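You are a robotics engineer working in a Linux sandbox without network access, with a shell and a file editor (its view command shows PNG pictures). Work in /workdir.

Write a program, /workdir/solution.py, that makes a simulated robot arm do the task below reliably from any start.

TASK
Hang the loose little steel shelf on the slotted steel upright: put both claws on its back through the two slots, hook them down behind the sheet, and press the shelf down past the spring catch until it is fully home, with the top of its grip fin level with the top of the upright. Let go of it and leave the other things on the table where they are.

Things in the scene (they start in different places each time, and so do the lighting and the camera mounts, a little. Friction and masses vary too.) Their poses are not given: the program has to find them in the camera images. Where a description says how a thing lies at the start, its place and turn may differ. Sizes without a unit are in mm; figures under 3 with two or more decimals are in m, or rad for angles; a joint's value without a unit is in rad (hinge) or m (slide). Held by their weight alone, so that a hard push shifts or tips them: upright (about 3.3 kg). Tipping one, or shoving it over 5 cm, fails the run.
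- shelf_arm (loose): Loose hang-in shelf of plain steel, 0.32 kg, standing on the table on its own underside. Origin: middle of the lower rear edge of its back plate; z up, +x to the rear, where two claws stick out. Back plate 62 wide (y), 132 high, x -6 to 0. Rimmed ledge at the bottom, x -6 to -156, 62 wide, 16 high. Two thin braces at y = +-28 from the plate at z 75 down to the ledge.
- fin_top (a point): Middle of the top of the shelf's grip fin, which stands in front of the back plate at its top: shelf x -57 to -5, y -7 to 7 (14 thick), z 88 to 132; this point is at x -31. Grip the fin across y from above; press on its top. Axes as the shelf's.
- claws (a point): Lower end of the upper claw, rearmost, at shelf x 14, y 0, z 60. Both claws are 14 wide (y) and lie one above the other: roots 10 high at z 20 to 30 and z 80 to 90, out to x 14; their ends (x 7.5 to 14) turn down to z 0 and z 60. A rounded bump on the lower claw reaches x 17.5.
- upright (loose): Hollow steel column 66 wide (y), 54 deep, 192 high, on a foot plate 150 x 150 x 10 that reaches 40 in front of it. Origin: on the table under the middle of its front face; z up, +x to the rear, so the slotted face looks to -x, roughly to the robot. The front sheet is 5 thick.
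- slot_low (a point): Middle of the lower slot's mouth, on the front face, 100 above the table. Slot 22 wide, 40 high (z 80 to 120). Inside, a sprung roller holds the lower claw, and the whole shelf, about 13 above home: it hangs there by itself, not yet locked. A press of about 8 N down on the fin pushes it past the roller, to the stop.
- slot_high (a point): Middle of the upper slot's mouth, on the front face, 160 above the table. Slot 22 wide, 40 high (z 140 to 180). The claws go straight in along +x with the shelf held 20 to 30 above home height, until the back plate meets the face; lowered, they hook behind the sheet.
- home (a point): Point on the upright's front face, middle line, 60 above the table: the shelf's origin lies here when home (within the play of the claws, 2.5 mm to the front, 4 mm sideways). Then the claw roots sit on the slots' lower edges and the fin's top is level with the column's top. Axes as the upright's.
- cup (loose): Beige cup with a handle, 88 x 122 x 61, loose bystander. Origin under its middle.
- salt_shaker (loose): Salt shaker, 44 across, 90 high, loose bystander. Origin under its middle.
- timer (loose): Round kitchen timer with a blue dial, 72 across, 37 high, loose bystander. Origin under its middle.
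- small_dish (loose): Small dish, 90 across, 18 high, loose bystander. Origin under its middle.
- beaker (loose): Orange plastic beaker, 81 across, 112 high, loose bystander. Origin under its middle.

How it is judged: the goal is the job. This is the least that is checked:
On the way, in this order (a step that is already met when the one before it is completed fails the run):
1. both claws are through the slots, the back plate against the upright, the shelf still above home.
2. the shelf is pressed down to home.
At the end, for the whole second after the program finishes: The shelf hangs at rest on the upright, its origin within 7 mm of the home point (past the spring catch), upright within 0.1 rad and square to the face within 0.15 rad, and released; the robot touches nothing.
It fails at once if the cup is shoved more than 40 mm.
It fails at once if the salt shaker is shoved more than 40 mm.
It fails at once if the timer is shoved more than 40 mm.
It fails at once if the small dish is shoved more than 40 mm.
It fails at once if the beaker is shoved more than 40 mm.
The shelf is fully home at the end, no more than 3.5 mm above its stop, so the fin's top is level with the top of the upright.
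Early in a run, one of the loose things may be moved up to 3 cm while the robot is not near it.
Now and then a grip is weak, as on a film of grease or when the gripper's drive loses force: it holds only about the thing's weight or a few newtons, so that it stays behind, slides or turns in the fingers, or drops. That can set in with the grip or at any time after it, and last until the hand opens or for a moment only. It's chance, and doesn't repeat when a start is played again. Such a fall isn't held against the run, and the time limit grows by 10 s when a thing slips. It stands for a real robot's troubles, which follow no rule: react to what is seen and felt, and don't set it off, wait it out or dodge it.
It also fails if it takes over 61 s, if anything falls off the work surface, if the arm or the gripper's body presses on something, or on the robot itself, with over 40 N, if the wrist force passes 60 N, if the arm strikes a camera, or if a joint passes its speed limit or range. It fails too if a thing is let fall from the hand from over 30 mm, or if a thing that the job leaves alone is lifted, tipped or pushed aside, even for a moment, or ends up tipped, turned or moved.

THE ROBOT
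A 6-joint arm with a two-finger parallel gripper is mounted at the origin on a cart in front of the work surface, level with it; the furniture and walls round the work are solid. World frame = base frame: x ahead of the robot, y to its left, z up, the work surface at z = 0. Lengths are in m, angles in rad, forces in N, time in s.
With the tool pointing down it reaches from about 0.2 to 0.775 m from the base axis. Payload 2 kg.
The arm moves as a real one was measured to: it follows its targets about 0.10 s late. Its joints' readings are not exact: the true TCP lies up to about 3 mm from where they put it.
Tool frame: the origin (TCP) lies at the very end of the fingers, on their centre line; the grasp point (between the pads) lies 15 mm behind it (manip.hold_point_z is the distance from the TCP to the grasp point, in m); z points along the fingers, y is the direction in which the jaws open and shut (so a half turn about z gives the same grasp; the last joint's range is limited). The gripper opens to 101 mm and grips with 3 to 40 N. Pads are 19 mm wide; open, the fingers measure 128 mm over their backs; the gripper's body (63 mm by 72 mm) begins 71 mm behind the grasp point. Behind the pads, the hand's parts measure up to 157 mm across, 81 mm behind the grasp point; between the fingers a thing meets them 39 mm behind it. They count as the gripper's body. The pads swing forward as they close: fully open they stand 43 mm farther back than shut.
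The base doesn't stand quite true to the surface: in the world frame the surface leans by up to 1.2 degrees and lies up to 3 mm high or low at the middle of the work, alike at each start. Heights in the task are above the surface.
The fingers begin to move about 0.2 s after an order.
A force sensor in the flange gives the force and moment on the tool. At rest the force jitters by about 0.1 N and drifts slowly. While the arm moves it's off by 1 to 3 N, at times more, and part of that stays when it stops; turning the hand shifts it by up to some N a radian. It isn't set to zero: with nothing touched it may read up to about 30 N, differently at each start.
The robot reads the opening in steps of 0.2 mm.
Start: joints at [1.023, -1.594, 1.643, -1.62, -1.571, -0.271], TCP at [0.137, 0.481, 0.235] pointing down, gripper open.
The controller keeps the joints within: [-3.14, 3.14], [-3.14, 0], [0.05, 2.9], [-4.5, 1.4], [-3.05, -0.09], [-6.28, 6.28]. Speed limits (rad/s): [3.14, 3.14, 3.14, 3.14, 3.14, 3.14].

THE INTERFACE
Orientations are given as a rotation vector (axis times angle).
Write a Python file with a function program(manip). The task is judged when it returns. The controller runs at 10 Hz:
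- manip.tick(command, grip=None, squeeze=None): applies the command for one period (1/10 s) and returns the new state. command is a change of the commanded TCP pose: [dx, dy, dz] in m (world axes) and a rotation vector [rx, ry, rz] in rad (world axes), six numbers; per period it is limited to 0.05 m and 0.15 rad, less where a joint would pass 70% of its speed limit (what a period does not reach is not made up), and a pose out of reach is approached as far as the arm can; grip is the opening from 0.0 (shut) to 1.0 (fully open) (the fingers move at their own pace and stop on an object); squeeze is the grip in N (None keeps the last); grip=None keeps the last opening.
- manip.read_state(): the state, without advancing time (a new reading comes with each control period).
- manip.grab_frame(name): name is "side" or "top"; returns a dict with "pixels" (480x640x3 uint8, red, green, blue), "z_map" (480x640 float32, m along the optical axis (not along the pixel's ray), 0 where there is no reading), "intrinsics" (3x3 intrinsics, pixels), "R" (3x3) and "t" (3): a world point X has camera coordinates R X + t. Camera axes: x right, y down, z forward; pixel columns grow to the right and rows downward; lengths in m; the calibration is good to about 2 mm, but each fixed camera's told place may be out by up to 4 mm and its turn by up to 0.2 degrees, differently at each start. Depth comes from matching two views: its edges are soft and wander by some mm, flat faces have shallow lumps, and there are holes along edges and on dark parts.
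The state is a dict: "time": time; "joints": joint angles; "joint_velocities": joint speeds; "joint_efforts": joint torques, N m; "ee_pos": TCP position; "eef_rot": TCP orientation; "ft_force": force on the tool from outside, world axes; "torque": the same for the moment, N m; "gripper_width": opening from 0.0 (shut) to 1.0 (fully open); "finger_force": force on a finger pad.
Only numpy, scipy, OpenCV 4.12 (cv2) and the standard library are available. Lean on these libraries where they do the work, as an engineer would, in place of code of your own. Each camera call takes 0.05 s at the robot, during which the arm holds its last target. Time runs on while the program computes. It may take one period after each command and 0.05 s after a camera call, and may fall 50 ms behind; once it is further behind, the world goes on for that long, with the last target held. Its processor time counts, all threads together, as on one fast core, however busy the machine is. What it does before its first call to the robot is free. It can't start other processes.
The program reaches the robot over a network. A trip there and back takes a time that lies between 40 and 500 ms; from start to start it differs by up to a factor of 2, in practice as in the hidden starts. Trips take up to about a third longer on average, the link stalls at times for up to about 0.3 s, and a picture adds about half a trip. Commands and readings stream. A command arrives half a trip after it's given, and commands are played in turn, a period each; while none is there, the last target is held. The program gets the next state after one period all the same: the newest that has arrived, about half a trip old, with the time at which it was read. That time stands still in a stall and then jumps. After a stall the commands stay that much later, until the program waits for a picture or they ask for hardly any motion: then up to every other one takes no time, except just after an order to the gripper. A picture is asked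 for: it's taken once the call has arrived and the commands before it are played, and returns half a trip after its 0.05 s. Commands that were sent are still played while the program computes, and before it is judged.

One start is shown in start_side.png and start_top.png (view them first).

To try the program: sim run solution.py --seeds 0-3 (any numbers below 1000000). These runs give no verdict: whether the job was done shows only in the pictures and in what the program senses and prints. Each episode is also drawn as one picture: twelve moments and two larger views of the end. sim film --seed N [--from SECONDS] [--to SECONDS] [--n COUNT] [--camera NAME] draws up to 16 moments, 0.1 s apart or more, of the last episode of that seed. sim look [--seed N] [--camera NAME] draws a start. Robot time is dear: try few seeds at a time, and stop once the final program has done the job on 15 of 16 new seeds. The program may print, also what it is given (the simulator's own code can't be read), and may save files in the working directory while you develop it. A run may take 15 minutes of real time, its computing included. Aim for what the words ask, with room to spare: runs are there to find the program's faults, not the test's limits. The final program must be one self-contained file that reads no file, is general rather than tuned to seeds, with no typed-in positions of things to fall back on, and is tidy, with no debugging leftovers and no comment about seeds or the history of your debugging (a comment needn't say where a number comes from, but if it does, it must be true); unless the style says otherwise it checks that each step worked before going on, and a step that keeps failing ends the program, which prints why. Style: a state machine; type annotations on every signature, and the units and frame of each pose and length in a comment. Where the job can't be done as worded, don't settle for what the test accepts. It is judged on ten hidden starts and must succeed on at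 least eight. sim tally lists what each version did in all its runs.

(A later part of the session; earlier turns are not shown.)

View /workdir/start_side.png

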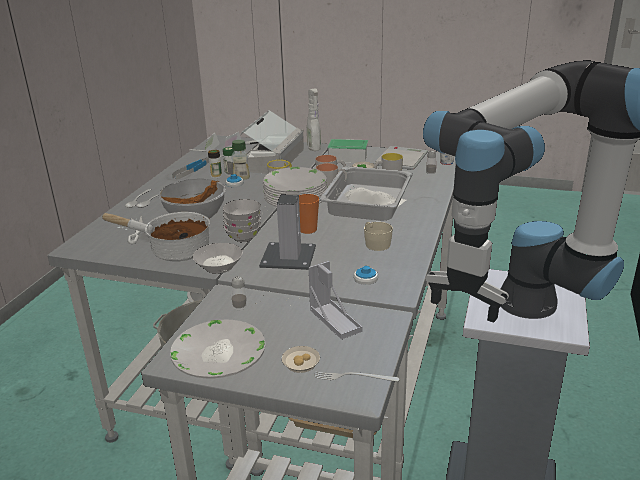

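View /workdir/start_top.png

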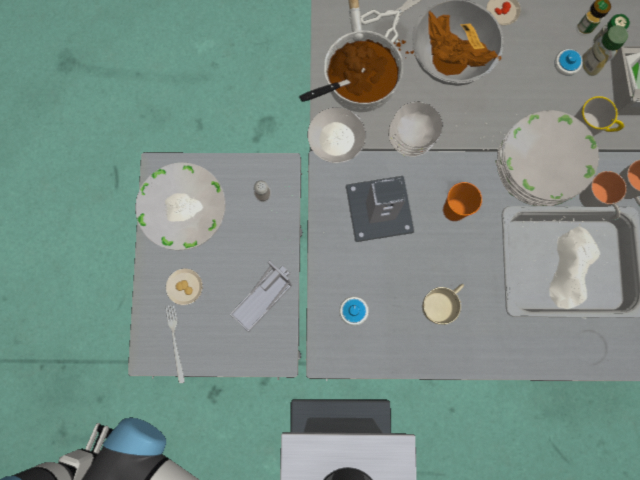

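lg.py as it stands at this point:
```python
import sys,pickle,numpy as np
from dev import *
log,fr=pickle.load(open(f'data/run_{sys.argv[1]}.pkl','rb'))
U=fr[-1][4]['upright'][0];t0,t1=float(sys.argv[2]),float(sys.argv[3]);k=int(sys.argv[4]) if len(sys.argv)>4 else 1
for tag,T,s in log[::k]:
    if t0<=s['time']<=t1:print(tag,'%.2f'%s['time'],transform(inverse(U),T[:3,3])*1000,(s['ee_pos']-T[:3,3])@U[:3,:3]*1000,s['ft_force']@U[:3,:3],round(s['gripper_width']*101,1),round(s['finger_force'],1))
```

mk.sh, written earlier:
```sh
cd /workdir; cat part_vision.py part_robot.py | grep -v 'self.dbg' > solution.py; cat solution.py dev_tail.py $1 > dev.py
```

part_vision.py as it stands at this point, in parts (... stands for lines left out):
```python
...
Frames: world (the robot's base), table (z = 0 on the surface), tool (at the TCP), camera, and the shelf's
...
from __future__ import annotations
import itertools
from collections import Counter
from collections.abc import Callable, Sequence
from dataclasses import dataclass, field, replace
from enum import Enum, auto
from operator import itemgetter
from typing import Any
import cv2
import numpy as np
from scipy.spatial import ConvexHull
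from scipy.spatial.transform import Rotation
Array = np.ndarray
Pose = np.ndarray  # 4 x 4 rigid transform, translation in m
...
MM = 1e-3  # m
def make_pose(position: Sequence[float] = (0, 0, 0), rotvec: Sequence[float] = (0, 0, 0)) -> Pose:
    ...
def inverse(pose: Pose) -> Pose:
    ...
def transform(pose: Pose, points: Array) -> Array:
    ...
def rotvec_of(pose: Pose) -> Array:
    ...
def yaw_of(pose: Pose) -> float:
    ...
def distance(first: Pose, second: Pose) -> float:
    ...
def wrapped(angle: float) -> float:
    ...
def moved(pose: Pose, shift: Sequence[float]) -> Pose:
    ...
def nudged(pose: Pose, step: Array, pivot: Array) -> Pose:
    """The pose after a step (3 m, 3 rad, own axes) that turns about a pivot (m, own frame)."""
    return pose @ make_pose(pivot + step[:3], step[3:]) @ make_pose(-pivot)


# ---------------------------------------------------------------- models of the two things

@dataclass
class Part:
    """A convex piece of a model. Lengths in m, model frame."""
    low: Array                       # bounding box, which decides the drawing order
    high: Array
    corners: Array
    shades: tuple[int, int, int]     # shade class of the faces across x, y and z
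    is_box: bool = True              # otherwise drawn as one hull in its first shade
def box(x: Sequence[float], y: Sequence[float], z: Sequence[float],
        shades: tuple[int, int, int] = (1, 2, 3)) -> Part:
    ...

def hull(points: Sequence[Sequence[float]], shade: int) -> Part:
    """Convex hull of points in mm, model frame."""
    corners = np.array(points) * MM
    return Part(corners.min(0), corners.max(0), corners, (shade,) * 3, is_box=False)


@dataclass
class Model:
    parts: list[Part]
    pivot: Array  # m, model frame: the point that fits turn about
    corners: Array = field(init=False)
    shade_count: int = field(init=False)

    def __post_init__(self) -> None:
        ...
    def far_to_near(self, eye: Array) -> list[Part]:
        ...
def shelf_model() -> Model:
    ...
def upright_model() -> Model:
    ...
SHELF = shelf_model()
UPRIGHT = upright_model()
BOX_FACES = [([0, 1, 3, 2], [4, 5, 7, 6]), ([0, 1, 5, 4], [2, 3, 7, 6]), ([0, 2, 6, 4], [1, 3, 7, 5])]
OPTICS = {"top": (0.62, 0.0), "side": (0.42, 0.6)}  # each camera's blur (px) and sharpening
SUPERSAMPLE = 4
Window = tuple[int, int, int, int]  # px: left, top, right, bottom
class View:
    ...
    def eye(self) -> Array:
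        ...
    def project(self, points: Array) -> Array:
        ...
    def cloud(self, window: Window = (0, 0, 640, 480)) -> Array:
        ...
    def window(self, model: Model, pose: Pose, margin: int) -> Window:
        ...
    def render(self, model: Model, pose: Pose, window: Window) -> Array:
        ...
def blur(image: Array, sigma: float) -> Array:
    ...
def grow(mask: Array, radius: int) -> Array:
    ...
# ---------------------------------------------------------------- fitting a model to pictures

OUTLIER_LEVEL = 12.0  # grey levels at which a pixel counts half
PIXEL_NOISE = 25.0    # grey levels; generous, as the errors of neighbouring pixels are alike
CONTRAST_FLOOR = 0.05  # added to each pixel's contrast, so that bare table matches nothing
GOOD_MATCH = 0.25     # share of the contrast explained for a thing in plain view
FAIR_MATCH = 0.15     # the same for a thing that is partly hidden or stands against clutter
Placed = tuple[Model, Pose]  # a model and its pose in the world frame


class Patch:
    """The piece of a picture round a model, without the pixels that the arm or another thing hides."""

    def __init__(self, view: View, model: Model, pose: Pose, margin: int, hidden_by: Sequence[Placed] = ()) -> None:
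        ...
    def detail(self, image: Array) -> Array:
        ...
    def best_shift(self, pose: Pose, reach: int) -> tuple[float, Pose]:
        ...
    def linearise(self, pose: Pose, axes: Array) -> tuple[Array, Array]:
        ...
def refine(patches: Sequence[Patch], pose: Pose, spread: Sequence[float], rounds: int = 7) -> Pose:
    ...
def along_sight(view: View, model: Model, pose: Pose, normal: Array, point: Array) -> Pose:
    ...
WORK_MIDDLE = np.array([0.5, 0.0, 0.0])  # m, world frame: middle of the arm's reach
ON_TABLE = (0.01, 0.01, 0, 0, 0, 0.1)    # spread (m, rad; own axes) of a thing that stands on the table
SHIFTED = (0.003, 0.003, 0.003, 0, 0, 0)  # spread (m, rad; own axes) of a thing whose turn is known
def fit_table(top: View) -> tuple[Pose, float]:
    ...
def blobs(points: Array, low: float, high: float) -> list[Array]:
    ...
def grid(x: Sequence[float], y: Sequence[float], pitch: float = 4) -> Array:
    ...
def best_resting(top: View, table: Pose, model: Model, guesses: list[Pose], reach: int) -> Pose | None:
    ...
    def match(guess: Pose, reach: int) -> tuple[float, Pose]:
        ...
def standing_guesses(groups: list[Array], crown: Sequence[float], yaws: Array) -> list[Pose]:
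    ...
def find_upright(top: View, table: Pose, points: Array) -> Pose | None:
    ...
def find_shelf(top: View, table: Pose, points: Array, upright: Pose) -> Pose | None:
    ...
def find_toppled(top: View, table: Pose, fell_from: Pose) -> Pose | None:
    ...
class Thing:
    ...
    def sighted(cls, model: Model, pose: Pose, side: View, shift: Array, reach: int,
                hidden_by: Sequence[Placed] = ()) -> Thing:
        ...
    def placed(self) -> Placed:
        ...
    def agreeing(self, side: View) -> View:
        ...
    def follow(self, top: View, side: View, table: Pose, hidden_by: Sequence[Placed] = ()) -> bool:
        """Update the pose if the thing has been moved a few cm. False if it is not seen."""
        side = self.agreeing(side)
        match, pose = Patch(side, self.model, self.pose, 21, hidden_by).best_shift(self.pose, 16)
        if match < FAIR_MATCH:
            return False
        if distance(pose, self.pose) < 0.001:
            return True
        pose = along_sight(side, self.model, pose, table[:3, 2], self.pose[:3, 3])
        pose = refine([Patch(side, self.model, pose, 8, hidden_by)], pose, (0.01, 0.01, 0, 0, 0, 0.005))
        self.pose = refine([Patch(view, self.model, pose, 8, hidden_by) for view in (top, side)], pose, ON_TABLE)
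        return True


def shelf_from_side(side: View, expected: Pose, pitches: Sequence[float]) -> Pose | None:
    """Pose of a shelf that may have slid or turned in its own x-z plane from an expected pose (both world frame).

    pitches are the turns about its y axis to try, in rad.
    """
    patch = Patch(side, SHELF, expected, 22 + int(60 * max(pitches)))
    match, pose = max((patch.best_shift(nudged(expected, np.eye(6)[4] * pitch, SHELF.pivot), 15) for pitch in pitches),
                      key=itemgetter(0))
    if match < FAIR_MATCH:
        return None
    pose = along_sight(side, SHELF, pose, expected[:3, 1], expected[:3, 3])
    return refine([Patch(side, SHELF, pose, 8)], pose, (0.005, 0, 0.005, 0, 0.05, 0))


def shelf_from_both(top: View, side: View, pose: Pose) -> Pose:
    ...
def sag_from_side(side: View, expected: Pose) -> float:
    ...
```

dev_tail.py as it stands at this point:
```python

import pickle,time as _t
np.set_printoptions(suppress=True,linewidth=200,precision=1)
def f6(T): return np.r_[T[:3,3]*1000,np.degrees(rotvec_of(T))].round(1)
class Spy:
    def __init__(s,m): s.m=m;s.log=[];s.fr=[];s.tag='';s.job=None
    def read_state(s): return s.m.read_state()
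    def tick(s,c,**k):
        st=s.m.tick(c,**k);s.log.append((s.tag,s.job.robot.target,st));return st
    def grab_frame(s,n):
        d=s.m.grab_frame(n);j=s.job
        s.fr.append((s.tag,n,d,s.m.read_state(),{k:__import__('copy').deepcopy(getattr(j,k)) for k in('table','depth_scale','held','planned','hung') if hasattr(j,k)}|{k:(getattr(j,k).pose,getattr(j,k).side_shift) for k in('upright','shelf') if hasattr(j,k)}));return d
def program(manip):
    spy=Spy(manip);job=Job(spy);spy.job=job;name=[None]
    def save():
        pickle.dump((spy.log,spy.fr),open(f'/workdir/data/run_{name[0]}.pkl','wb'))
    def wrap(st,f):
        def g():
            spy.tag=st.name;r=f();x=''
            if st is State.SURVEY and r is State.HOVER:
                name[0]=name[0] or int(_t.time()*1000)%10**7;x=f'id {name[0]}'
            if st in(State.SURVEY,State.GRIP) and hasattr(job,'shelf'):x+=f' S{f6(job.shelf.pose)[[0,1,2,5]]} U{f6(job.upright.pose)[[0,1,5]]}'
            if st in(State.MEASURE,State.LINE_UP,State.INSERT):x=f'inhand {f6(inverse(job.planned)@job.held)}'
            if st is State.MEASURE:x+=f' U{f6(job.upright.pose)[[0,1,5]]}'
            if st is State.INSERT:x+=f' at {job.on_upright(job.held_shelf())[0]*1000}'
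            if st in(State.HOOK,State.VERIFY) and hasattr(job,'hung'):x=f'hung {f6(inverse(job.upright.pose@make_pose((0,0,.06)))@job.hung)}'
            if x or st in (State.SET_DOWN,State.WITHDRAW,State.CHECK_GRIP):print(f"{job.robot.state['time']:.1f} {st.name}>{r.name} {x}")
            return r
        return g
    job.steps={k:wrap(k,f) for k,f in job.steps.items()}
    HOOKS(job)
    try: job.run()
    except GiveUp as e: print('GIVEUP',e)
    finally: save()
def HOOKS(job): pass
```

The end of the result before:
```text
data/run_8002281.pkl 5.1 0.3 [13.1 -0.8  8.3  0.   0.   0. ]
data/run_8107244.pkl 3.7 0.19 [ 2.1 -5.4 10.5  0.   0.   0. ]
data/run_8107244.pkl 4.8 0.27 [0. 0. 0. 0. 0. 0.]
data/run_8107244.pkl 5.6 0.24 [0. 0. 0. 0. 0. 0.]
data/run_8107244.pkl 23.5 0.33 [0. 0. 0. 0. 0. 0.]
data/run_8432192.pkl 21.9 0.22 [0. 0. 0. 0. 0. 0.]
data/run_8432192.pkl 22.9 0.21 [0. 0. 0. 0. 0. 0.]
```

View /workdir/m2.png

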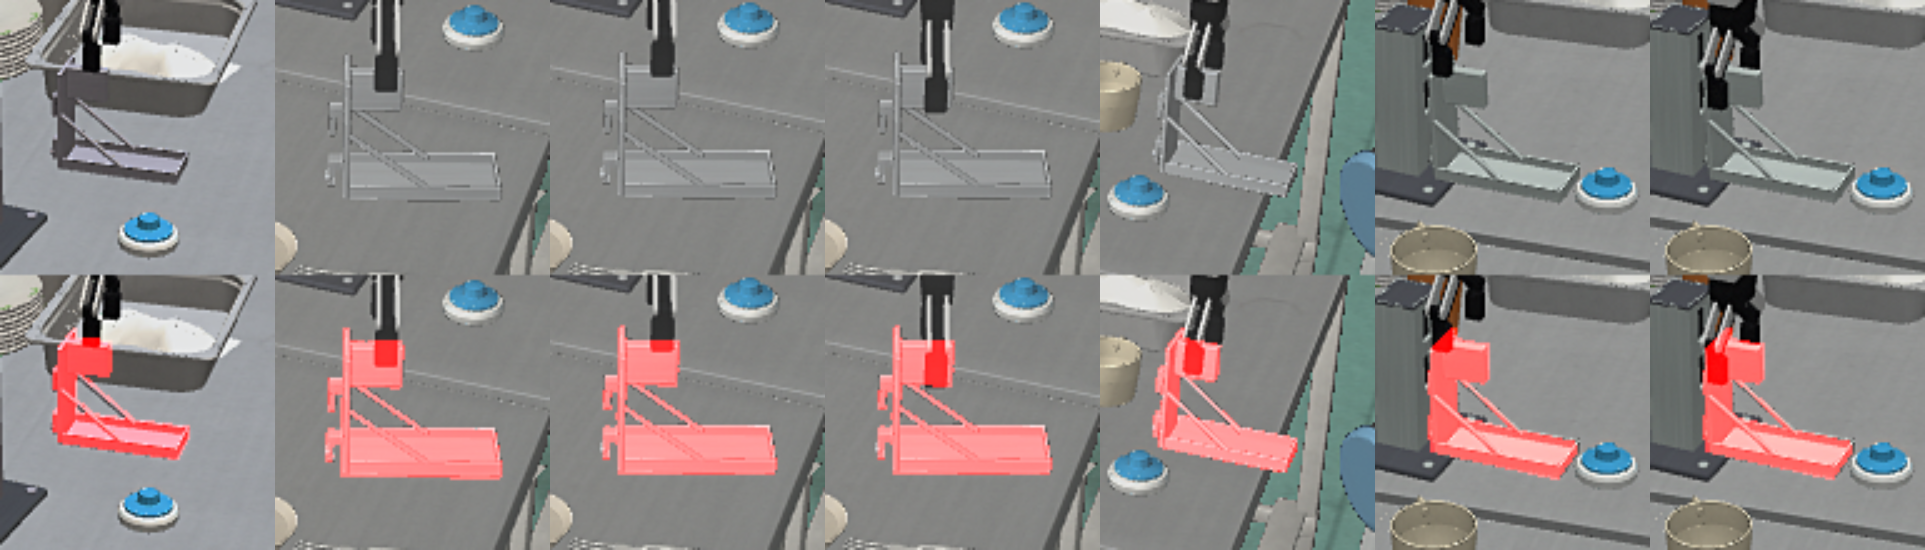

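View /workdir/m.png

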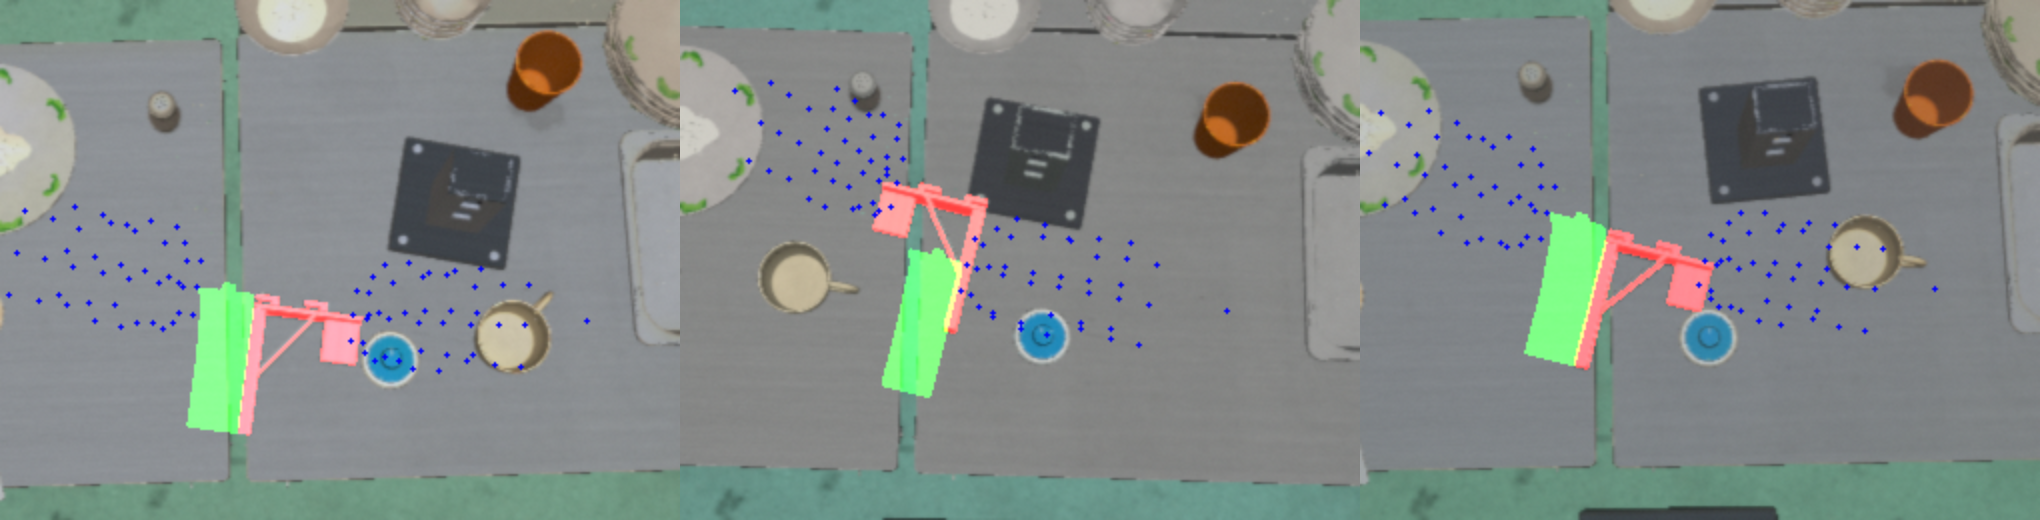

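```bash
cd /workdir; python3 - <<'E'
s=open('part_vision.py').read()
s=s.replace('''        if match < FAIR_MATCH:
            return False''','''        if not credible(match, pose, self.pose):
            return False''')
s=s.replace('''    if match < FAIR_MATCH:
        return None''','''    if not credible(match, pose, expected):
        return None''')
s=s.replace('''@dataclass
class Thing''','''def credible(match: float, pose: Pose, expected: Pose) -> bool:
    """Whether to believe a match at a pose; a fainter one will do where it was expected (both world frame)."""
    return match > (FAINT_MATCH if distance(pose, expected) < 0.007 else FAIR_MATCH)


@dataclass
class Thing''')
s=s.replace("Placed = tuple","FAINT_MATCH = 0.1     # the same for a thing of the table's own shade\nPlaced = tuple",1)
open('part_vision.py','w').write(s)
s=open('h_weak.py').read()
s=s[:s.index("CASES=[")]+"CASES=[('MEASURE',8,-5),('CARRY',10,-5)]\n"
open('h_weak.py','w').write(s)
E
sed -i 's/(State.SET_DOWN,State.WITHDRAW,/(State.SET_DOWN,State.STAND_UP,State.WITHDRAW,/' dev_tail.py; rm -rf data/lock*; sh mk.sh h_weak.py; sim run dev.py --seeds 12-12;  sim run dev.py --seeds 17-17
```

```text
seed 12: stopped at 70.14 s: the program stopped with an error, or used up its computing time (70.14 s, 2.62 s of it while the program computed)
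  peaks (forces smoothed over 0.04 s; joint_speed as a share of its limit): {'wrist_N': 32.23, 'joint_speed': 0.43}
  printed:
    Traceback (most recent call last):
      File "/workdir/dev.py", line 1303, in program
        finally: save()
                 ~~~~^^
      File "/workdir/dev.py", line 1285, in save
        pickle.dump((spy.log,spy.fr),open(f'/workdir/data/run_{name[0]}.pkl','wb'))
        ~~~~~~~~~~~^^^^^^^^^^^^^^^^^^^^^^^^^^^^^^^^^^^^^^^^^^^^^^^^^^^^^^^^^^^^^^^^
    OSError: [Errno 27] File too large
    INJECT MEASURE 8 -5
    0.2 SURVEY>HOVER id 8857816 S[ 575.  -189.3   -4.4  -13.5] U[639.8 -30.3  -9.4]
    7.9 GRIP>LIFT  S[ 595.  -180.    -4.3  -13. ] U[639.8 -30.3  -9.4]
    8.5 s: the shelf slipped out of the fingers
    11.8 SURVEY>HOVER id 8857816 S[ 602.  -179.2   -4.3  -14.1] U[639.8 -30.3  -9.4]
    17.1 GRIP>LIFT  S[ 602.  -179.2   -4.3  -14.1] U[639.8 -30.3  -9.4]
    18.5 CHECK_GRIP>CARRY 
    23.2 s: the shelf is not seen in the hand
    23.2 MEASURE>SET_DOWN inhand [0. 0. 0. 0. 0. 0.] U[639.8 -30.3  -9.4]
    23.7 s: the shelf slipped out of the fingers
    26.6 SURVEY>STAND_UP  S[600.3  33.4  31.1  -7.3] U[639.8 -30.3  -9.4]
    26.6 s: the shelf lies on its side
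    42.6 STAND_UP>SURVEY 
    42.9 SURVEY>HOVER id 8857816 S[572.5  95.6   1.4 -10.5] U[639.8 -30.3  -9.4]
    48.4 GRIP>LIFT  S[572.5  95.6   1.4 -10.5] U[639.8 -30.3  -9.4]
    50.0 CHECK_GRIP>CARRY 
    53.3 MEASURE>LINE_UP inhand [-0.5  2.8 -0.6  0.   0.3  0.1] U[639.8 -30.3  -9.4]
    54.9 LINE_UP>INSERT inhand [-1.2  2.8 -0.6 -0.   0.6  0.1]
    59.1 INSERT>HOOK inhand [-2.   2.8 -1.1 -0.   1.2  0.1] at [ 1.   0.  23.8]
    60.8 HOOK>RELEASE hung [ 0.3  0.  11.4 -0.   0.6  0. ]
    The shelf is home: seen -1.5 mm from its stop.
    70.1 VERIFY>DONE hung [-1.  -0.4 -1.5 -0.  -0.4  0. ]
seed 12 drawn, picture: /workdir/pics/film_25_12.png
1 run
seed 17: ran (60.08 s, 2.36 s of it while the program computed)
  peaks (forces smoothed over 0.04 s; joint_speed as a share of its limit): {'wrist_N': 33.11, 'joint_speed': 0.63}
  printed:
    INJECT CARRY 10 -5
    0.2 SURVEY>HOVER id 8969560 S[592.3 174.2   3.1  -2.2] U[ 625.4 -110.6    4.2]
    6.4 GRIP>LIFT  S[592.3 174.2   3.1  -2.2] U[ 625.4 -110.6    4.2]
    8.0 CHECK_GRIP>CARRY 
    9.2 s: the force on the pads has sagged
    9.8 s: the grip is weak
    9.8 CHECK_GRIP>SET_DOWN 
    9.9 s: the shelf slipped out of the fingers
    13.1 SURVEY>STAND_UP  S[550.2 108.   33.2  -9.8] U[640.1 -94.5   4.2]
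    13.1 s: the shelf lies on its side
    29.7 STAND_UP>SURVEY 
    30.0 SURVEY>HOVER id 8969560 S[553.5 140.3   2.8 -12. ] U[640.1 -94.5   4.2]
    35.8 GRIP>LIFT  S[553.5 140.3   2.8 -12. ] U[640.1 -94.5   4.2]
    37.3 CHECK_GRIP>CARRY 
    42.1 MEASURE>LINE_UP inhand [ 1.1  2.  -2.4 -0.   0.1 -0.1] U[640.1 -94.5   4.2]
    43.6 LINE_UP>INSERT inhand [ 0.4  2.  -1.4  0.   0.1 -0.1]
    47.7 INSERT>HOOK inhand [-0.2  2.  -1.9  0.   0.6 -0.1] at [ 2.   0.1 23.9]
    49.4 HOOK>RELEASE hung [ 1.  -0.  10.4 -0.   0.5 -0. ]
    The shelf is home: seen -2.0 mm from its stop.
    58.5 VERIFY>DONE hung [-0.1  0.5 -2.  -0.  -0.8  0.1]
seed 17 drawn, picture: /workdir/pics/film_26_17.png
1 run
```

View /workdir/pics/film_26_17.png

```bash
cd /workdir; python3 lg.py 8969560 13 30 4; sim tally | tail -3; cat solution.py | sed -n '/^# -* the way across/,$p'
```

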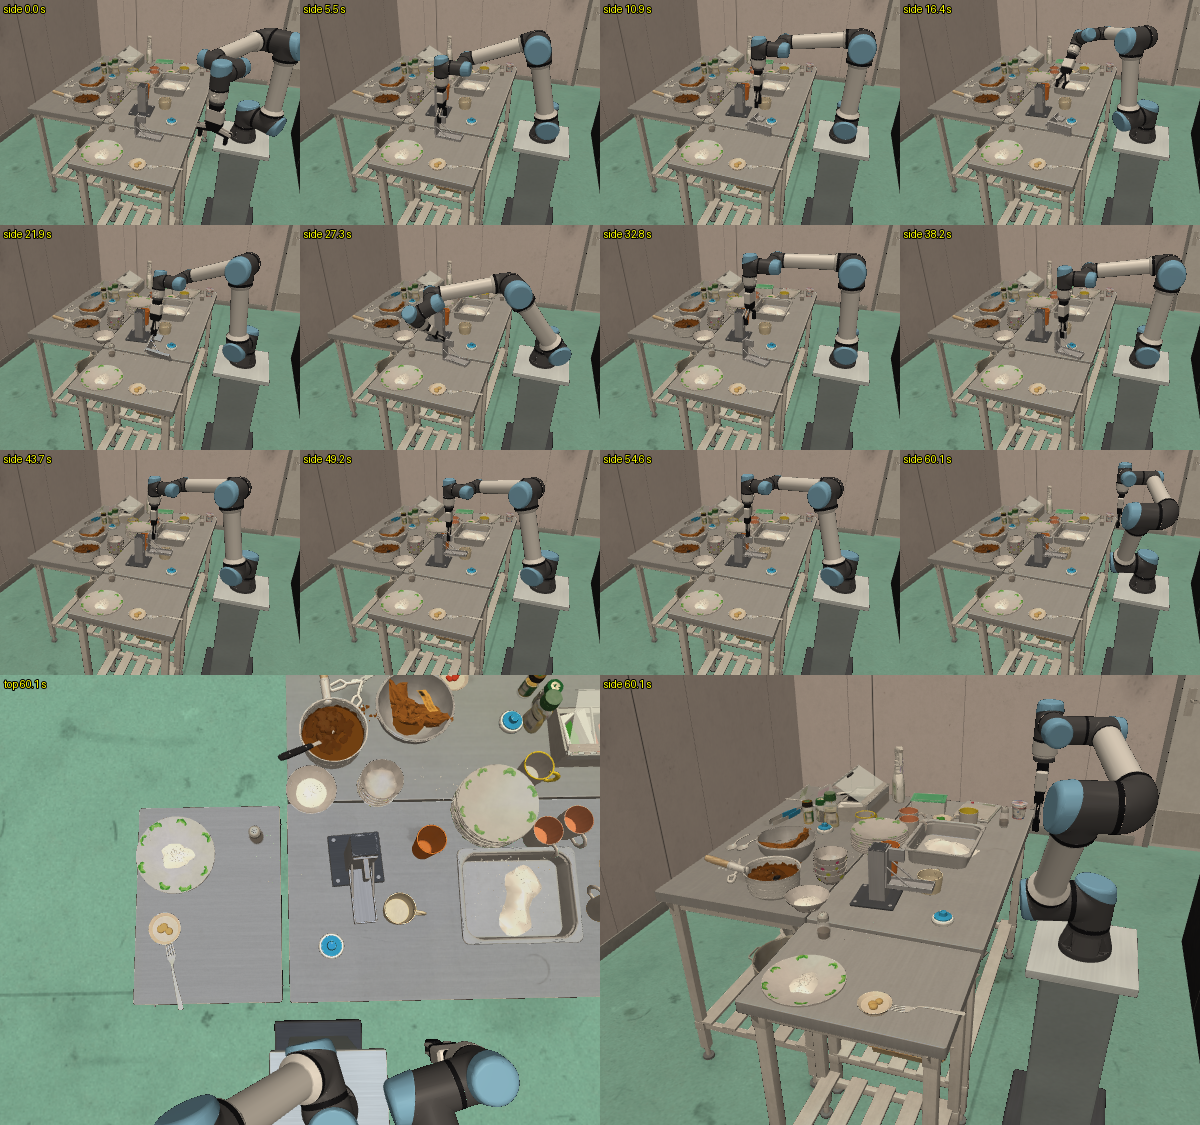

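```text
STAND_UP 13.82 [-445.7  -85.5  260.7] [-4.  -2.   0.3] [ 7.5 -1.2 -2.1] 40.1 0.0
STAND_UP 14.22 [-391.4  -58.4  257. ] [-24.  -12.2   1.6] [ 6.3 -0.6 -0.9] 34.0 0.0
STAND_UP 14.62 [-324.5  -25.   252.5] [-24.5 -12.4   1.6] [ 8.7 -0.1 -1.9] 34.0 0.0
STAND_UP 15.03 [-257.7    8.4  248. ] [-33.1 -16.6   2.1] [ 5.3 -1.2 -0.9] 34.0 0.0
STAND_UP 15.43 [-190.8   41.8  243.5] [-37.1 -18.6   2.6] [6.9 0.2 0. ] 34.0 0.0
STAND_UP 15.82 [-128.2   73.1  239.3] [-32.9 -16.6   2.4] [ 6.5  0.  -0.1] 34.0 0.0
STAND_UP 16.23 [-115.7   79.4  223.4] [-1.3 -0.8 14.6] [ 6.1 -0.5  0.2] 34.0 0.0
STAND_UP 16.62 [-115.7   79.4  148.4] [ 0.2 -0.2 44.2] [6.  0.3 0.2] 34.0 0.0
STAND_UP 17.02 [-115.7   79.4   83.4] [ 0.1 -0.1 29.7] [4.9 0.4 0. ] 34.0 0.0
STAND_UP 17.43 [-115.7   79.4   78.4] [-0.1  0.1  0.1] [ 4.9  0.4 -0.1] 34.0 0.0
STAND_UP 17.82 [-115.7   79.4   78.4] [0. 0. 0.] [ 4.9  1.1 -0.1] 34.0 0.0
STAND_UP 18.23 [-113.9   85.4   72.1] [-0.7 -2.5  2.6] [ 5.5  0.  -0.1] 34.0 0.0
STAND_UP 18.62 [-112.2   91.4   65.7] [-0.9 -3.2  3.4] [5.3 0.5 0.9] 34.0 0.0
STAND_UP 19.02 [-110.5   97.    59.9] [-0.9 -3.2  3.4] [ 5.3  0.7 -0.2] 34.0 0.0
STAND_UP 19.43 [-108.9  102.6   54. ] [-0.9 -3.1  3.3] [ 5.5 -0.2  0.2] 34.0 0.0
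STAND_UP 19.82 [-107.8  106.4   50. ] [-0.4 -1.3  1.4] [ 5.1  0.5 -0.3] 34.0 0.0
STAND_UP 20.23 [-107.8  106.4   50. ] [-0.  0. -0.] [ 4.8 -0.  -0.3] 34.0 0.0
STAND_UP 20.62 [-107.8  106.4   50. ] [ 0.  0. -0.] [ 5.   0.1 -0.2] 14.1 0.0
STAND_UP 21.02 [-106.9  109.4   58.8] [-0.8 -3.  -8.4] [ 5.2 -0.3 -1.5] 4.1 35.5
STAND_UP 21.43 [-101.1  129.4   90.5] [ -4.1 -12.7 -18.4] [ 4.7  0.6 -3. ] 4.1 35.3
STAND_UP 21.82 [-92.8 158.4 114.6] [ -5.4 -17.4 -13.4] [ 5.2 -0.  -4.1] 4.1 35.3
STAND_UP 22.23 [-82.9 192.4 127.9] [ -6.  -19.4  -6.6] [ 5.2 -0.6 -5.7] 4.1 35.3
STAND_UP 22.62 [-72.5 228.2 129.3] [ -6.1 -19.9   0.1] [ 4.9  0.1 -5.9] 4.1 35.3
STAND_UP 23.02 [-64.4 256.1 121.9] [ -3.9 -12.6   3.8] [ 5.5 -0.1 -5.4] 4.1 35.3
STAND_UP 23.43 [-63.8 258.1 121. ] [-0.1  0.2 -0.5] [ 5.2 -0.9 -5.8] 4.1 35.3
STAND_UP 23.82 [-63.8 258.1 121. ] [-0.1  0.1 -0.3] [ 5.4 -0.9 -5.3] 4.1 35.3
STAND_UP 24.23 [-63.8 258.1 115.8] [-0.1  0.1  2.1] [ 5.1 -1.6 -5.5] 4.1 35.3
STAND_UP 24.62 [-63.8 258.1 110.7] [-0.1  0.1  2.5] [ 5.3 -1.1 -4.9] 4.1 35.3
STAND_UP 25.02 [-63.8 258.1 106. ] [-0.1  0.   2.6] [ 5.5 -0.8 -3.9] 4.1 35.5
STAND_UP 25.43 [-63.8 258.1 104.9] [ 0.7 -0.3  2.9] [ 1.7  4.1 30.3] 4.1 39.4
STAND_UP 25.82 [-63.8 258.1 104.9] [ 0.7 -0.3  2.9] [ 1.6  3.9 30. ] 4.1 39.4
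STAND_UP 26.23 [-63.8 258.1 104.9] [-0.   0.   0.1] [ 5.6 -1.  -2.6] 23.9 0.0
STAND_UP 26.62 [-59.9 271.8 119. ] [ -4.  -13.3 -13.8] [ 5.7 -1.3 -2.6] 34.0 0.0
STAND_UP 27.02 [-55.9 285.5 145.8] [ -0.3  -1.4 -13.9] [ 5.2 -0.1 -2.7] 34.0 0.0
STAND_UP 27.43 [-55.9 285.5 209.5] [  0.1   0.  -37.7] [ 4.4 -1.4 -3.8] 34.0 0.0
STAND_UP 27.82 [-62.9 277.5 235.6] [ 7.1  8.  -7.1] [ 5.5 -0.7 -1.7] 34.0 0.0
STAND_UP 28.23 [-153.4  172.8  243.1] [60.  68.7 -4.7] [ 7.   2.  -5.1] 34.0 0.0
STAND_UP 28.62 [-267.8   46.8  251.4] [64.6 67.8 -3.7] [ 5.6  0.1 -3.7] 34.0 0.0
STAND_UP 29.02 [-398.8  -59.9  258.6] [74.7 54.2 -3.6] [ 5.2  3.1 -0.9] 34.0 0.0
STAND_UP 29.29 [-449.9  -87.6  261. ] [40.1 20.8 -1.8] [ 3.8  1.6 -2.2] 34.0 0.0
version 6, dev.py: 6 runs, on seeds 12-17; peak wrist force 30 N, highest fall 59 mm, largest shift of a thing to be left alone 6 mm
version 7, dev.py: 2 runs, on seeds 12,17; peak wrist force 33 N, highest fall 59 mm, largest shift of a thing to be left alone 4 mm
The program as it stands hasn't run.
# ---------------------------------------------------------------- the way across the table

COLUMN_HEIGHT = 0.192    # m, upright z
CARRY_CLEARANCE = 0.045  # m, table z: from the highest thing under the shelf to its underside
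SHELF_FOOTPRINT = grid((-156, 17), (-31, 31), 22)  # m, shelf x and y
PINCH_POINT = np.array([-0.003, 0.019, 0.108])  # m, shelf frame: the TCP on the back plate beside the fin
ROLL_LIFT = 0.013        # m, table z: how far the shelf is raised while it is rolled upright
HAND_POINTS = np.array(  # m, tool frame: outline of the nearly shut hand, ending at the wrist's middle
    [(x * width, y * span, -back) for back, width, span in
     ((30, 12, 30), (60, 18, 45), (90, 36, 55), (125, 36, 55), (160, 42, 42), (195, 45, 45), (230, 45, 45))
     for x in (-1, 1) for y in (-1, 0, 1)] + [(0, 0, -330)]) * MM
Path = Callable[[float], Pose]  # TCP pose (world frame) for a progress from 0 to 1


class HeightMap:
    """Heights (m, table z) of all that stands on the table but the shelf, widened by a safety margin."""
    CELL = 0.01                   # m
    CORNER = np.array([0, -0.9])  # m, table x and y of the first cell
    SHAPE = (110, 180)            # cells

    def __init__(self, points: Array, shelf: Pose, upright: Pose) -> None:
        """points: the top view's cloud (m); shelf and upright: their poses in that view. All in the table frame."""
        points = points[points[..., 2] > -0.03]
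        self.surface = np.zeros(self.SHAPE, np.uint8)
        self.surface[self.cells(points[:, :2])] = 1
        self.surface = cv2.erode(cv2.dilate(self.surface, np.ones((5, 5))), np.ones((9, 9)))
        others = (points[:, 2] > 0.016) & (points[:, 2] < 0.22)
        for model, pose in ((SHELF, shelf), (UPRIGHT, upright)):
            outline = ConvexHull(transform(pose, model.corners)[:, :2]).equations
            others &= (points[:, :2] @ outline[:, :2].T + outline[:, 2]).max(1) > 0.015
        self.bystanders = self.widened(points[others], 4)  # they may be moved by 3 cm

    def cells(self, places: Array) -> tuple[Array, Array]:
        """Cell indices of places (m, table x and y)."""
        index = np.clip(((places - self.CORNER) / self.CELL).astype(int), 0, np.array(self.SHAPE) - 1)
        return index[..., 0], index[..., 1]

    def widened(self, points: Array, margin: int) -> Array:
        """Height per cell of points (m, table frame), widened by a margin in cells."""
        heights = np.zeros(self.SHAPE, np.float32)
        np.maximum.at(heights, self.cells(points[:, :2]), points[:, 2])
        return cv2.dilate(heights, cv2.getStructuringElement(cv2.MORPH_ELLIPSE, (2 * margin + 1,) * 2))

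    def at(self, places: Array, upright: Pose) -> Array:
        """Height (m) at places (m, x and y); they and the upright's pose are in the table frame."""
        solid = [np.c_[face, np.full(len(face), height)]
                 for face, height in ((grid((0, 54), (-33, 33)), COLUMN_HEIGHT), (grid((-40, 110), (-75, 75)), 0.01))]
        return np.maximum(self.bystanders, self.widened(transform(upright, np.vstack(solid)), 2))[self.cells(places)]

    def under(self, stations: Array, upright: Pose) -> Array:
        """Greatest height (m) under the shelf at each station.

        A station is x and y of the fin (m) and the shelf's heading (rad); they and the upright's pose are in
        the table frame.
        """
        outline = (SHELF_FOOTPRINT - SHELF.pivot[:2]) @ (1, 1j)
        places = (stations[..., :2] @ (1, 1j))[..., None] + np.exp(1j * stations[..., 2:]) * outline
        return self.at(np.stack([places.real, places.imag], -1), upright).max(-1)

    def off_limits(self, stations: Array) -> Array:
        """Whether each station (table frame) is beyond the surface's edge or awkward to reach."""
        radius = np.hypot(stations[..., 0], stations[..., 1])  # m
        return (self.surface[self.cells(stations[..., :2])] == 0) | (radius < 0.27) | (radius > 0.72)


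def station_of(shelf: Pose) -> Array:
    """x and y of the fin (m) and the heading (rad) of a shelf pose, all in the table frame."""
    return np.array([*transform(shelf, SHELF.pivot)[:2], yaw_of(shelf)])


def shelf_at(station: Array, height: float) -> Pose:
    """Pose of the level shelf at a station with its underside at a height (m), all in the table frame."""
    return make_pose((*station[:2], height), (0, 0, station[2])) @ make_pose((*-SHELF.pivot[:2], 0))


def bezier(knots: Array, progress: float | Array) -> Array:
    """Point on the quadratic curve through knots[0] and knots[2] that is drawn towards knots[1]."""
    return (1 - progress) ** 2 * knots[0] + 2 * progress * (1 - progress) * knots[1] + progress ** 2 * knots[2]


def plan_carry(heights: HeightMap, upright: Pose, start: Array, goal: Array, turns: Sequence[float]) -> tuple[Array, float]:
    """A short curve of stations (table frame) that passes over as little as it can.

    turns are the allowed changes of heading (rad). Returns the curve's knots and the greatest height (m) under it.
    """
    curves = []
    for turn, share, detour in itertools.product(turns, (0, 0.5, 1), grid((-240, 240), (-240, 240), 90)):
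        middle = [*((start[:2] + goal[:2]) / 2 + detour), start[2] + share * turn]
        curves.append([start, middle, [*goal[:2], start[2] + turn]])
    knots = np.array(curves)
    stations = bezier(knots.transpose(1, 0, 2)[:, :, None], np.linspace(0, 1, 24)[:, None])
    under = heights.under(stations, upright)
    length = np.linalg.norm(np.diff(stations, axis=1) * (1, 1, 0.1), axis=2).sum(1)  # m, a rad counting as 0.1 m
    cost = (length + 10 * np.maximum(under.max(1), 0.05) + 0.8 * (under > 0.015).mean(1)
            + 5 * heights.off_limits(stations).mean(1))
    best = int(np.argmin(cost))
    return knots[best], float(under[best].max())


def roll_upright(lying: Pose, slide: Array, progress: float) -> Pose:
    """Pose of a shelf that is rolled from its side onto its base, and moved by slide (m); all in the table frame."""
    side = np.sign(lying[2, 1])
    rolled = nudged(lying, np.eye(6)[3] * -side * progress * np.pi / 2, np.array([0, -0.031 * side, 0]))
    return moved(rolled, slide * progress ** 2 + (0, 0, ROLL_LIFT * np.sqrt(progress)))


def plan_roll(heights: HeightMap, upright: Pose, lying: Pose) -> tuple[Pose, Array] | None:
    """How to stand up a lying shelf without the leaning hand meeting anything; both poses are in the table frame.

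    Returns the TCP pose (shelf frame) that pinches the back plate and the slide (m, table frame) for roll_upright.
    """
    side = np.sign(lying[2, 1])
    slides = np.pad(grid((-90, 90), (-90, 90), 25), ((0, 0), (0, 1)))
    marks = np.linspace(0, 1, 9)
    rolls = [roll_upright(lying, np.zeros(3), mark) for mark in marks]
    shifts = marks[:, None, None] ** 2 * slides  # m: mark, slide, table axis
    stations = station_of(rolls[-1]) + shifts
    under = heights.under(stations, upright)
    place_cost = (np.linalg.norm(slides, axis=1) + 0.2 * (under[-1] > 0) + 10 * np.maximum(under[5:] - 0.01, 0).mean(0)
                  + heights.off_limits(stations[-1]))
    plans = []
    for lean in (0.78, 0.5):  # rad from the vertical at the start
        along = np.array([0, -side * np.cos(lean), -np.sin(lean)])  # the fingers' direction, shelf frame
        pinch = make_pose(PINCH_POINT * (1, side, 1))
        pinch[:3, :3] = np.c_[np.cross((1, 0, 0), along), (1, 0, 0), along]
        hand = np.array([transform(roll @ pinch, HAND_POINTS) for roll in rolls])[:, None] + shifts[:, :, None]
        wrist = np.hypot(hand[..., -1, 0], hand[..., -1, 1])  # m from the base axis
        clear = np.all(hand[..., 2] > heights.at(hand[..., :2], upright), axis=2) & (wrist > 0.25) & (wrist < 0.76)
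        plans += [(cost - 0.1 * lean, pinch, slide)
                  for cost, slide, fits in zip(place_cost, slides, clear.all(0)) if fits]
    return min(plans, key=itemgetter(0))[1:] if plans else None


def straight(start: Pose, goal: Pose) -> Path:
    """Straight path between two poses (world frame)."""
    turn = rotvec_of(goal @ inverse(start))

    def path(progress: float) -> Pose:
        pose = make_pose(rotvec=turn * progress) @ start
        pose[:3, 3] = start[:3, 3] + (goal[:3, 3] - start[:3, 3]) * progress
        return pose
    return path


def round_base(start: Pose, goal: Pose, turn: float) -> Path:
    """Path between two downward poses (world frame) that keeps off the base and turns the hand by turn (rad)."""
    line = straight(start, make_pose(rotvec=(0, 0, -turn)) @ goal)

    def path(progress: float) -> Pose:
        pose = make_pose(rotvec=(0, 0, turn * progress)) @ line(progress)
        pose[:3, 3] = start[:3, 3] + (goal[:3, 3] - start[:3, 3]) * progress
        radii = np.hypot(*start[:2, 3]), np.hypot(*goal[:2, 3])  # m
        radius = np.hypot(*pose[:2, 3])
        pose[:2, 3] *= (radius + np.interp(progress, (0, 1), radii)) / (2 * radius)
        return pose
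    return path


# ---------------------------------------------------------------- the robot

PERIOD = 0.1         # s
FULL_OPENING = 0.101  # m
SQUEEZE = 40.0       # N
STIFFNESS = 7000.0   # N/m, about, of the arm at the TCP


class Dropped(Exception):
    """The shelf has left the fingers."""


class Robot:
    """Smooth and guarded moves. Poses are of the TCP, in the world frame."""

    def __init__(self, manip: Any) -> None:
        self.manip = manip
        self.state: dict[str, Any] = manip.read_state()
        self.target = self.tcp  # the commanded pose
        self.holding = False    # while set, a drop raises Dropped

    @property
    def tcp(self) -> Pose:
        return make_pose(self.state["ee_pos"], self.state["eef_rot"])

    @property
    def opening(self) -> float:
        """Gap between the pads, m."""
        return self.state["gripper_width"] * FULL_OPENING

    @property
    def grip_is_firm(self) -> bool:
        return bool(self.state["finger_force"] > SQUEEZE / 2)

    def step(self, pose: Pose, opening: float | None = None) -> None:
        """Command a pose, and an opening (m) if given, for one period."""
        change = np.r_[pose[:3, 3] - self.target[:3, 3], rotvec_of(pose @ inverse(self.target))]
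        self.target = pose
        grip = None if opening is None else opening / FULL_OPENING
        self.state = self.manip.tick(change, grip=grip, squeeze=SQUEEZE)
        if self.holding and self.opening < 0.008:
            self.holding = False
            raise Dropped

    def settle(self) -> None:
        """Hold the target until fresh readings show the arm at rest."""
        calm = 0
        for _ in range(15):
            before, time = self.tcp, self.state["time"]
            self.step(self.target)
            if self.state["time"] > time:
                still = distance(before, self.tcp) < 0.0004 and np.abs(self.state["joint_velocities"]).max() < 0.02
                calm = calm + 1 if still else 0
            if calm >= (1 if distance(self.tcp, self.target) < 0.001 else 5):
                return

    def run(self, path: Path, speed: float, turn_rate: float = 1.3, watch_grip: bool = False) -> bool:
        """Send a path with soft ends, at up to speed (m/s) and turn_rate (rad/s) of the hand and of the base.

        With watch_grip it breaks off, and returns False, when the force on the pads sags.
        """
        marks = np.linspace(0, 1, 21)
        poses = [path(mark) for mark in marks]
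        times = [0.0]  # s at full speed
        for before, after in itertools.pairwise(poses):
< truncated lines 267-523 >
...le frame
        if not (self.surveyed and self.upright.follow(top, side, self.table)):
            upright = find_upright(top, self.table, points)
            if upright is None:
                self.failed("the upright is not found")
                return State.SURVEY
            self.upright = Thing.sighted(UPRIGHT, upright, side, np.zeros(3), 9)
            self.surveyed = True
        shelf = find_shelf(top, self.table, points, self.upright.pose)
        following = State.HOVER
        if shelf is None and self.last_held is not None:
            shelf, following = find_toppled(top, self.table, self.last_held), State.STAND_UP
        if shelf is None:
            self.failed("the shelf is not found standing or lying on its side")
            return State.SURVEY
        self.shelf = Thing.sighted(SHELF, shelf, side, self.upright.side_shift, 4)
        self.heights = HeightMap(points, inverse(self.table) @ shelf, inverse(self.table) @ self.upright.pose)
        return following

    def hover(self) -> State:
        """Go above the fin, with the hand turned the way that leaves the wrist room for the rest of the job."""
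        def effort(fingers: Pose) -> float:
            goal = self.shelf.pose @ fingers
            turn = wrapped(yaw_of(goal) - yaw_of(self.robot.target))
            later = wrapped(yaw_of(self.upright.pose) - yaw_of(self.shelf.pose))
            wrist = max(abs(self.wrist_after(goal, turn)), abs(self.wrist_after(self.upright.pose, turn + later)))
            return abs(turn) + 10 * max(0.0, wrist - 4.5)

        self.fingers = min(FINGERS_DOWN, key=effort)
        self.planned = self.held = inverse(moved(self.fingers, GRIP_POINT))
        self.robot.step(self.robot.target, APPROACH_OPENING)
        self.travel(self.grip_pose(TRAVEL_HEIGHT - GRIP_POINT[2]))
        return State.DESCEND

    def descend(self) -> State:
        """Come down round the fin, looking just above it and again beside it, as it may have been moved."""
        for rise in (HOVER_RISE, 0.0):  # m above the grip
            for _ in range(3):
                self.robot.move(self.grip_pose(rise), 0.2)
                self.robot.arrive()
                before = self.shelf.pose
                if not self.shelf.follow(self.robot.look("top"), self.robot.look("side"), self.table):
                    self.failed("the shelf is no longer where it was")
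                    return State.RETREAT
                if distance(before, self.shelf.pose) < 0.003:
                    break
        return State.GRIP

    def grip(self) -> State:
        """Close on the fin, and check by the opening that it is the fin."""
        self.robot.set_opening(0.0)
        if not 0.011 < self.robot.opening < 0.017:
            self.failed("the fingers did not close on the fin")
            return State.RETREAT
        self.robot.holding = True
        self.missed_entries = 0
        return State.LIFT

    def lift(self) -> State:
        """Lift the shelf straight up, and then away from the column if it stood close by."""
        if not self.robot.run(straight(self.robot.target, self.grip_pose(CARRY_HEIGHT)), 0.15, watch_grip=True):
            return State.CHECK_GRIP
        upright = inverse(self.table) @ self.upright.pose
        station = station_of(inverse(self.table) @ self.shelf.pose)
        if self.heights.under(station, upright) >= COLUMN_HEIGHT - 0.01:
            away = np.r_[station[:2] - transform(upright, UPRIGHT.pivot)[:2], 0]  # m, table frame
            self.robot.shift(self.table[:3, :3] @ away * 0.04 / np.linalg.norm(away), 0.1)
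        return State.CHECK_GRIP

    def check_grip(self) -> State:
        """Stand still, and check by the pads' force and by the side camera that the shelf is held firmly."""
        self.robot.settle()
        top, side = self.robot.look("top"), self.robot.look("side")
        sag = sag_from_side(self.shelf.agreeing(side), self.held_shelf())  # m
        if sag > 0.007:
            self.held = inverse(self.robot.tcp) @ moved(self.held_shelf(), -self.up * sag)
        self.upright.follow(top, side, self.table, [(SHELF, self.held_shelf())])
        if self.slip()[0] > MAX_SLIDE or not self.robot.grip_is_firm:
            self.failed("the grip is weak")
            return State.SET_DOWN
        return State.CARRY

    def carry(self) -> State:
        """Take the shelf in front of the upright, round the other things where there is room."""
        upright = inverse(self.table) @ self.upright.pose
        start = station_of(inverse(self.table) @ self.held_shelf())
        goal = station_of(upright @ make_pose(SHOW_PLACE))
        short = wrapped(goal[2] - start[2])
        turns = [short] + [turn for turn in (short - np.copysign(2 * np.pi, short),)
                           if abs(turn) < 4.2 and abs(self.wrist_after(self.upright.pose, turn)) < 5.5]
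        knots, highest = plan_carry(self.heights, upright, start, goal, turns)
        height = max(CARRY_HEIGHT, highest + CARRY_CLEARANCE)  # m, table z

        def path(progress: float) -> Pose:
            return self.table @ shelf_at(bezier(knots, progress), height) @ inverse(self.held)

        if distance(self.robot.target, path(0)) > 0.002:
            self.robot.move(path(0), 0.15)
        if not self.robot.run(path, CARRY_SPEED, 1.1, watch_grip=True):
            self.failed("the force on the pads has sagged")
            return State.CHECK_GRIP
        return State.MEASURE

    def measure(self) -> State:
        """Tilt the shelf into sight of both cameras and find how it lies in the hand."""
        shown = nudged(self.upright.pose @ make_pose(SHOW_PLACE), np.eye(6)[4] * SHOW_TILT, GRIP_POINT)
        self.robot.move(shown @ inverse(self.held), 0.15, 0.6)
        self.robot.arrive()
        top, side = self.robot.look("top"), self.robot.look("side")
        agreeing = self.upright.agreeing(side)
        shelf = shelf_from_side(agreeing, self.held_shelf(), np.arange(-0.48, 0.5, 0.06))
        if shelf is None:
            self.failed("the shelf is not seen in the hand")
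            return State.SET_DOWN
        shelf = shelf_from_both(top, agreeing, shelf)
        self.held = inverse(self.robot.tcp) @ shelf
        across = shelf[:3, 1]
        self.arm_shift = across * ((self.robot.tcp[:3, 3] - shelf[:3, 3]) @ across)
        if not self.upright.follow(top, side, self.table, [(SHELF, shelf)]):
            self.failed("the upright is no longer seen")
            return State.SET_DOWN
        return State.LINE_UP

    def line_up(self) -> State:
        """Hold the shelf before the slots until the side camera shows it in line and firm in the hand."""
        slide, turn = self.slip()
        if slide > MAX_SLIDE or turn > MAX_TURN:
            self.failed("the shelf has slid too far in the fingers")
            return State.SET_DOWN
        self.robot.move(self.entry_pose(STANDOFF), 0.1, 0.6)
        self.robot.arrive()
        shelf = self.see_held(np.arange(-0.24, 0.25, 0.06))
        if shelf is None:
            self.failed("the shelf is not seen in the hand")
            return State.SET_DOWN
        if self.note_held(shelf):
            self.failed("the shelf has moved in the fingers", 6)
            return State.LINE_UP
        return State.INSERT

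    def insert(self) -> State:
        """Slide the claws through the slots until the back plate touches the face."""
        inward = self.upright.pose[:3, 0]
        self.robot.move(self.entry_pose(0.021), 0.05)
        self.robot.settle()
        self.rest = self.robot.force()
        # Slowly where the claws would meet the face if they missed, and again where the plate meets it.
        self.robot.feel(inward, ((0.012, 0.009), (0.025, 0.018), (0.006, 0.026)), TOUCH_FORCE, self.rest)
        push = (self.rest - self.robot.state["ft_force"]) @ inward  # N
        self.robot.shift(-inward * max(0.0, push - 1.5) / STIFFNESS, 0.01)
        shelf = self.see_held()
        slipped = shelf is None or self.note_held(shelf)
        if shelf is not None:
            offset, turn = self.on_upright(shelf)
            if offset[0] > -0.004 and abs(turn[1]) < 0.04 and offset[2] > -0.005:
                return State.HOOK
        self.failed("the claws did not go into the slots", len(ENTRY_OFFSETS) - 1)
        self.missed_entries += not slipped
        return State.WITHDRAW

    def hook(self) -> State:
        """Lower the claws behind the sheet until the catch carries the shelf."""
        rise = self.on_upright(self.held_shelf())[0][2]  # m above home
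        self.robot.feel(-self.up, ((0.01, rise - 0.009),), 6.0, self.rest)
        shelf = self.see_held()
        if shelf is not None:
            self.note_held(shelf)
            offset, turn = self.on_upright(shelf)
            if offset[0] > -0.005 and abs(turn[1]) < 0.06 and offset[2] < 0.017:
                self.hung = shelf
                return State.RELEASE
        self.failed("the claws did not hook behind the sheet")
        return State.WITHDRAW

    def withdraw(self) -> State:
        """Lift the claws back to the entry height and draw them out."""
        rise = (self.entry_pose(0)[:3, 3] - self.robot.target[:3, 3]) @ self.up  # m
        if rise > 0.004:
            self.robot.feel(self.up, ((0.012, rise),), 12.0, self.rest)
        gap = -self.on_upright(self.held_shelf())[0][0]  # m, plate to face
        if self.robot.feel(-self.upright.pose[:3, 0], ((0.015, 0.024 - gap),), 6.0, self.rest):
            self.failed("the claws are caught in the slots")
            return State.INSERT
        return State.LINE_UP

    def release(self) -> State:
        """Let go of the shelf, which hangs on the catch, and clear the fin."""
        self.robot.set_opening(RELEASE_OPENING)
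        if self.robot.opening < RELEASE_OPENING - 0.01:
            self.failed("the fingers did not open")
            return State.RELEASE
        self.robot.move(self.press_pose(0.02), 0.12)
        return State.PRESS

    def press(self) -> State:
        """Press on the fin with the shut fingers until the shelf meets its stop."""
        self.robot.set_opening(0.0)
        self.robot.move(self.press_pose(0.012), 0.1)
        self.robot.settle()
        rest = self.robot.force()
        rise = self.on_upright(self.hung)[0][2]  # m above home
        if not self.robot.feel(-self.up, ((0.015, rise + 0.003), (0.007, rise + 0.022)), PRESS_FORCE, rest):
            self.failed("the press met no stop")
        self.robot.move(self.press_pose(0.05), 0.12)
        return State.VERIFY

    def verify(self) -> State:
        """Stand back and check with both cameras that the shelf is home."""
        self.go_to_lookout()
        top, side = self.robot.look("top"), self.robot.look("side")
        home = make_pose((0, 0, HOME_HEIGHT))  # upright frame
        self.upright.follow(top, side, self.table, [(SHELF, self.upright.pose @ home)])
        side = self.upright.agreeing(side)
        shelf = shelf_from_side(side, self.upright.pose @ home, (-0.04, 0, 0.04))
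        if shelf is not None:
            self.hung = shelf_from_both(top, side, shelf)
            offset = self.on_upright(self.hung)[0]
            if abs(offset[0]) < 0.006 and -0.007 < offset[2] < 0.003:
                print(f"The shelf is home: seen {offset[2] / MM:+.1f} mm from its stop.")
                return State.DONE
            if abs(offset[0]) < 0.008 and 0 < offset[2] < 0.022:
                self.failed("the shelf is not fully home", 2)
                self.travel(self.press_pose(0.05))
                return State.PRESS
        self.failed("the shelf is not on the upright")
        return State.SURVEY

    def set_down(self) -> State:
        """Stand the shelf on the nearest free place, to grip it afresh."""
        shelf = inverse(self.table) @ self.held_shelf()
        upright = inverse(self.table) @ self.upright.pose
        here = station_of(shelf)
        detours = np.vstack([(0, 0), grid((-200, 200), (-200, 200), 20)])  # m, table x and y
        ways = here + np.linspace(0, 1, 8)[:, None, None] * np.c_[detours, np.zeros(len(detours))]
        under = self.heights.under(ways, upright)  # m, table z
        best = np.argmin(np.linalg.norm(detours, axis=1) + (under[-1] > 0) + self.heights.off_limits(ways[-1])
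                         + 10 * np.maximum(under[2:].max(0) - 0.05, 0))
        station, highest = ways[-1, best], under[2:, best].max()
        height = max(shelf[2, 3], 0.014 if best == 0 else max(CARRY_HEIGHT, highest + CARRY_CLEARANCE))  # m, table z
        for place, level in ((here, height), (station, height), (station, 0.014)):
            goal = self.table @ shelf_at(place, level) @ inverse(self.held)
            if not np.allclose(goal, self.robot.target, atol=0.004):
                self.robot.move(goal, CARRY_SPEED)
        self.robot.settle()
        if not self.robot.feel(-self.up, ((0.014, 0.03),), 2.5, self.robot.force()):
            self.failed("the table was not felt under the shelf")
        self.last_held = self.held_shelf()
        return State.RETREAT

    def stand_up(self) -> State:
        """Pinch the back plate of the toppled shelf and roll it onto its base. The next survey checks the result."""
        self.failed("the shelf lies on its side", 2)
        lying = inverse(self.table) @ self.shelf.pose
        plan = plan_roll(self.heights, inverse(self.table) @ self.upright.pose, lying)
        if plan is None:
            raise GiveUp("the shelf lies on its side where the hand has no room to stand it up")
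        pinch, slide = plan
        if self.robot.target[:3, 1] @ self.shelf.pose[:3, 0] < 0:
            pinch = pinch @ make_pose(rotvec=(0, 0, np.pi))

        def path(progress: float) -> Pose:
            return self.table @ roll_upright(lying, slide, progress) @ pinch

        before = path(0) @ make_pose((0, 0, -0.04))
        self.robot.step(self.robot.target, PINCH_OPENING)
        self.robot.move(moved(before, self.up * 0.16), 0.35)
        self.robot.move(before, 0.2)
        self.robot.arrive()
        if not self.robot.feel(before[:3, 2], ((0.03, 0.04),), 5.0, self.robot.force()):
            self.robot.set_opening(0.0)
        if 0.003 < self.robot.opening < 0.009:
            self.robot.run(path, 0.15, 0.8)
            self.robot.settle()
            self.robot.feel(-self.up, ((0.016, ROLL_LIFT + 0.012),), 3.0, self.robot.force())
            self.last_held = self.robot.tcp @ inverse(pinch)
        self.robot.set_opening(PINCH_OPENING)
        self.robot.shift(self.robot.target[:3, 2] * -0.04, 0.15)
        self.go_to_lookout()
        return State.SURVEY

    def retreat(self) -> State:
        """Open the hand and take the arm out of the cameras' way."""
        self.robot.set_opening(RELEASE_OPENING)
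        self.go_to_lookout()
        return State.SURVEY


def program(manip: Any) -> None:
    try:
        Job(manip).run()
    except GiveUp as reason:
        print(f"Giving up: {reason}.")
```

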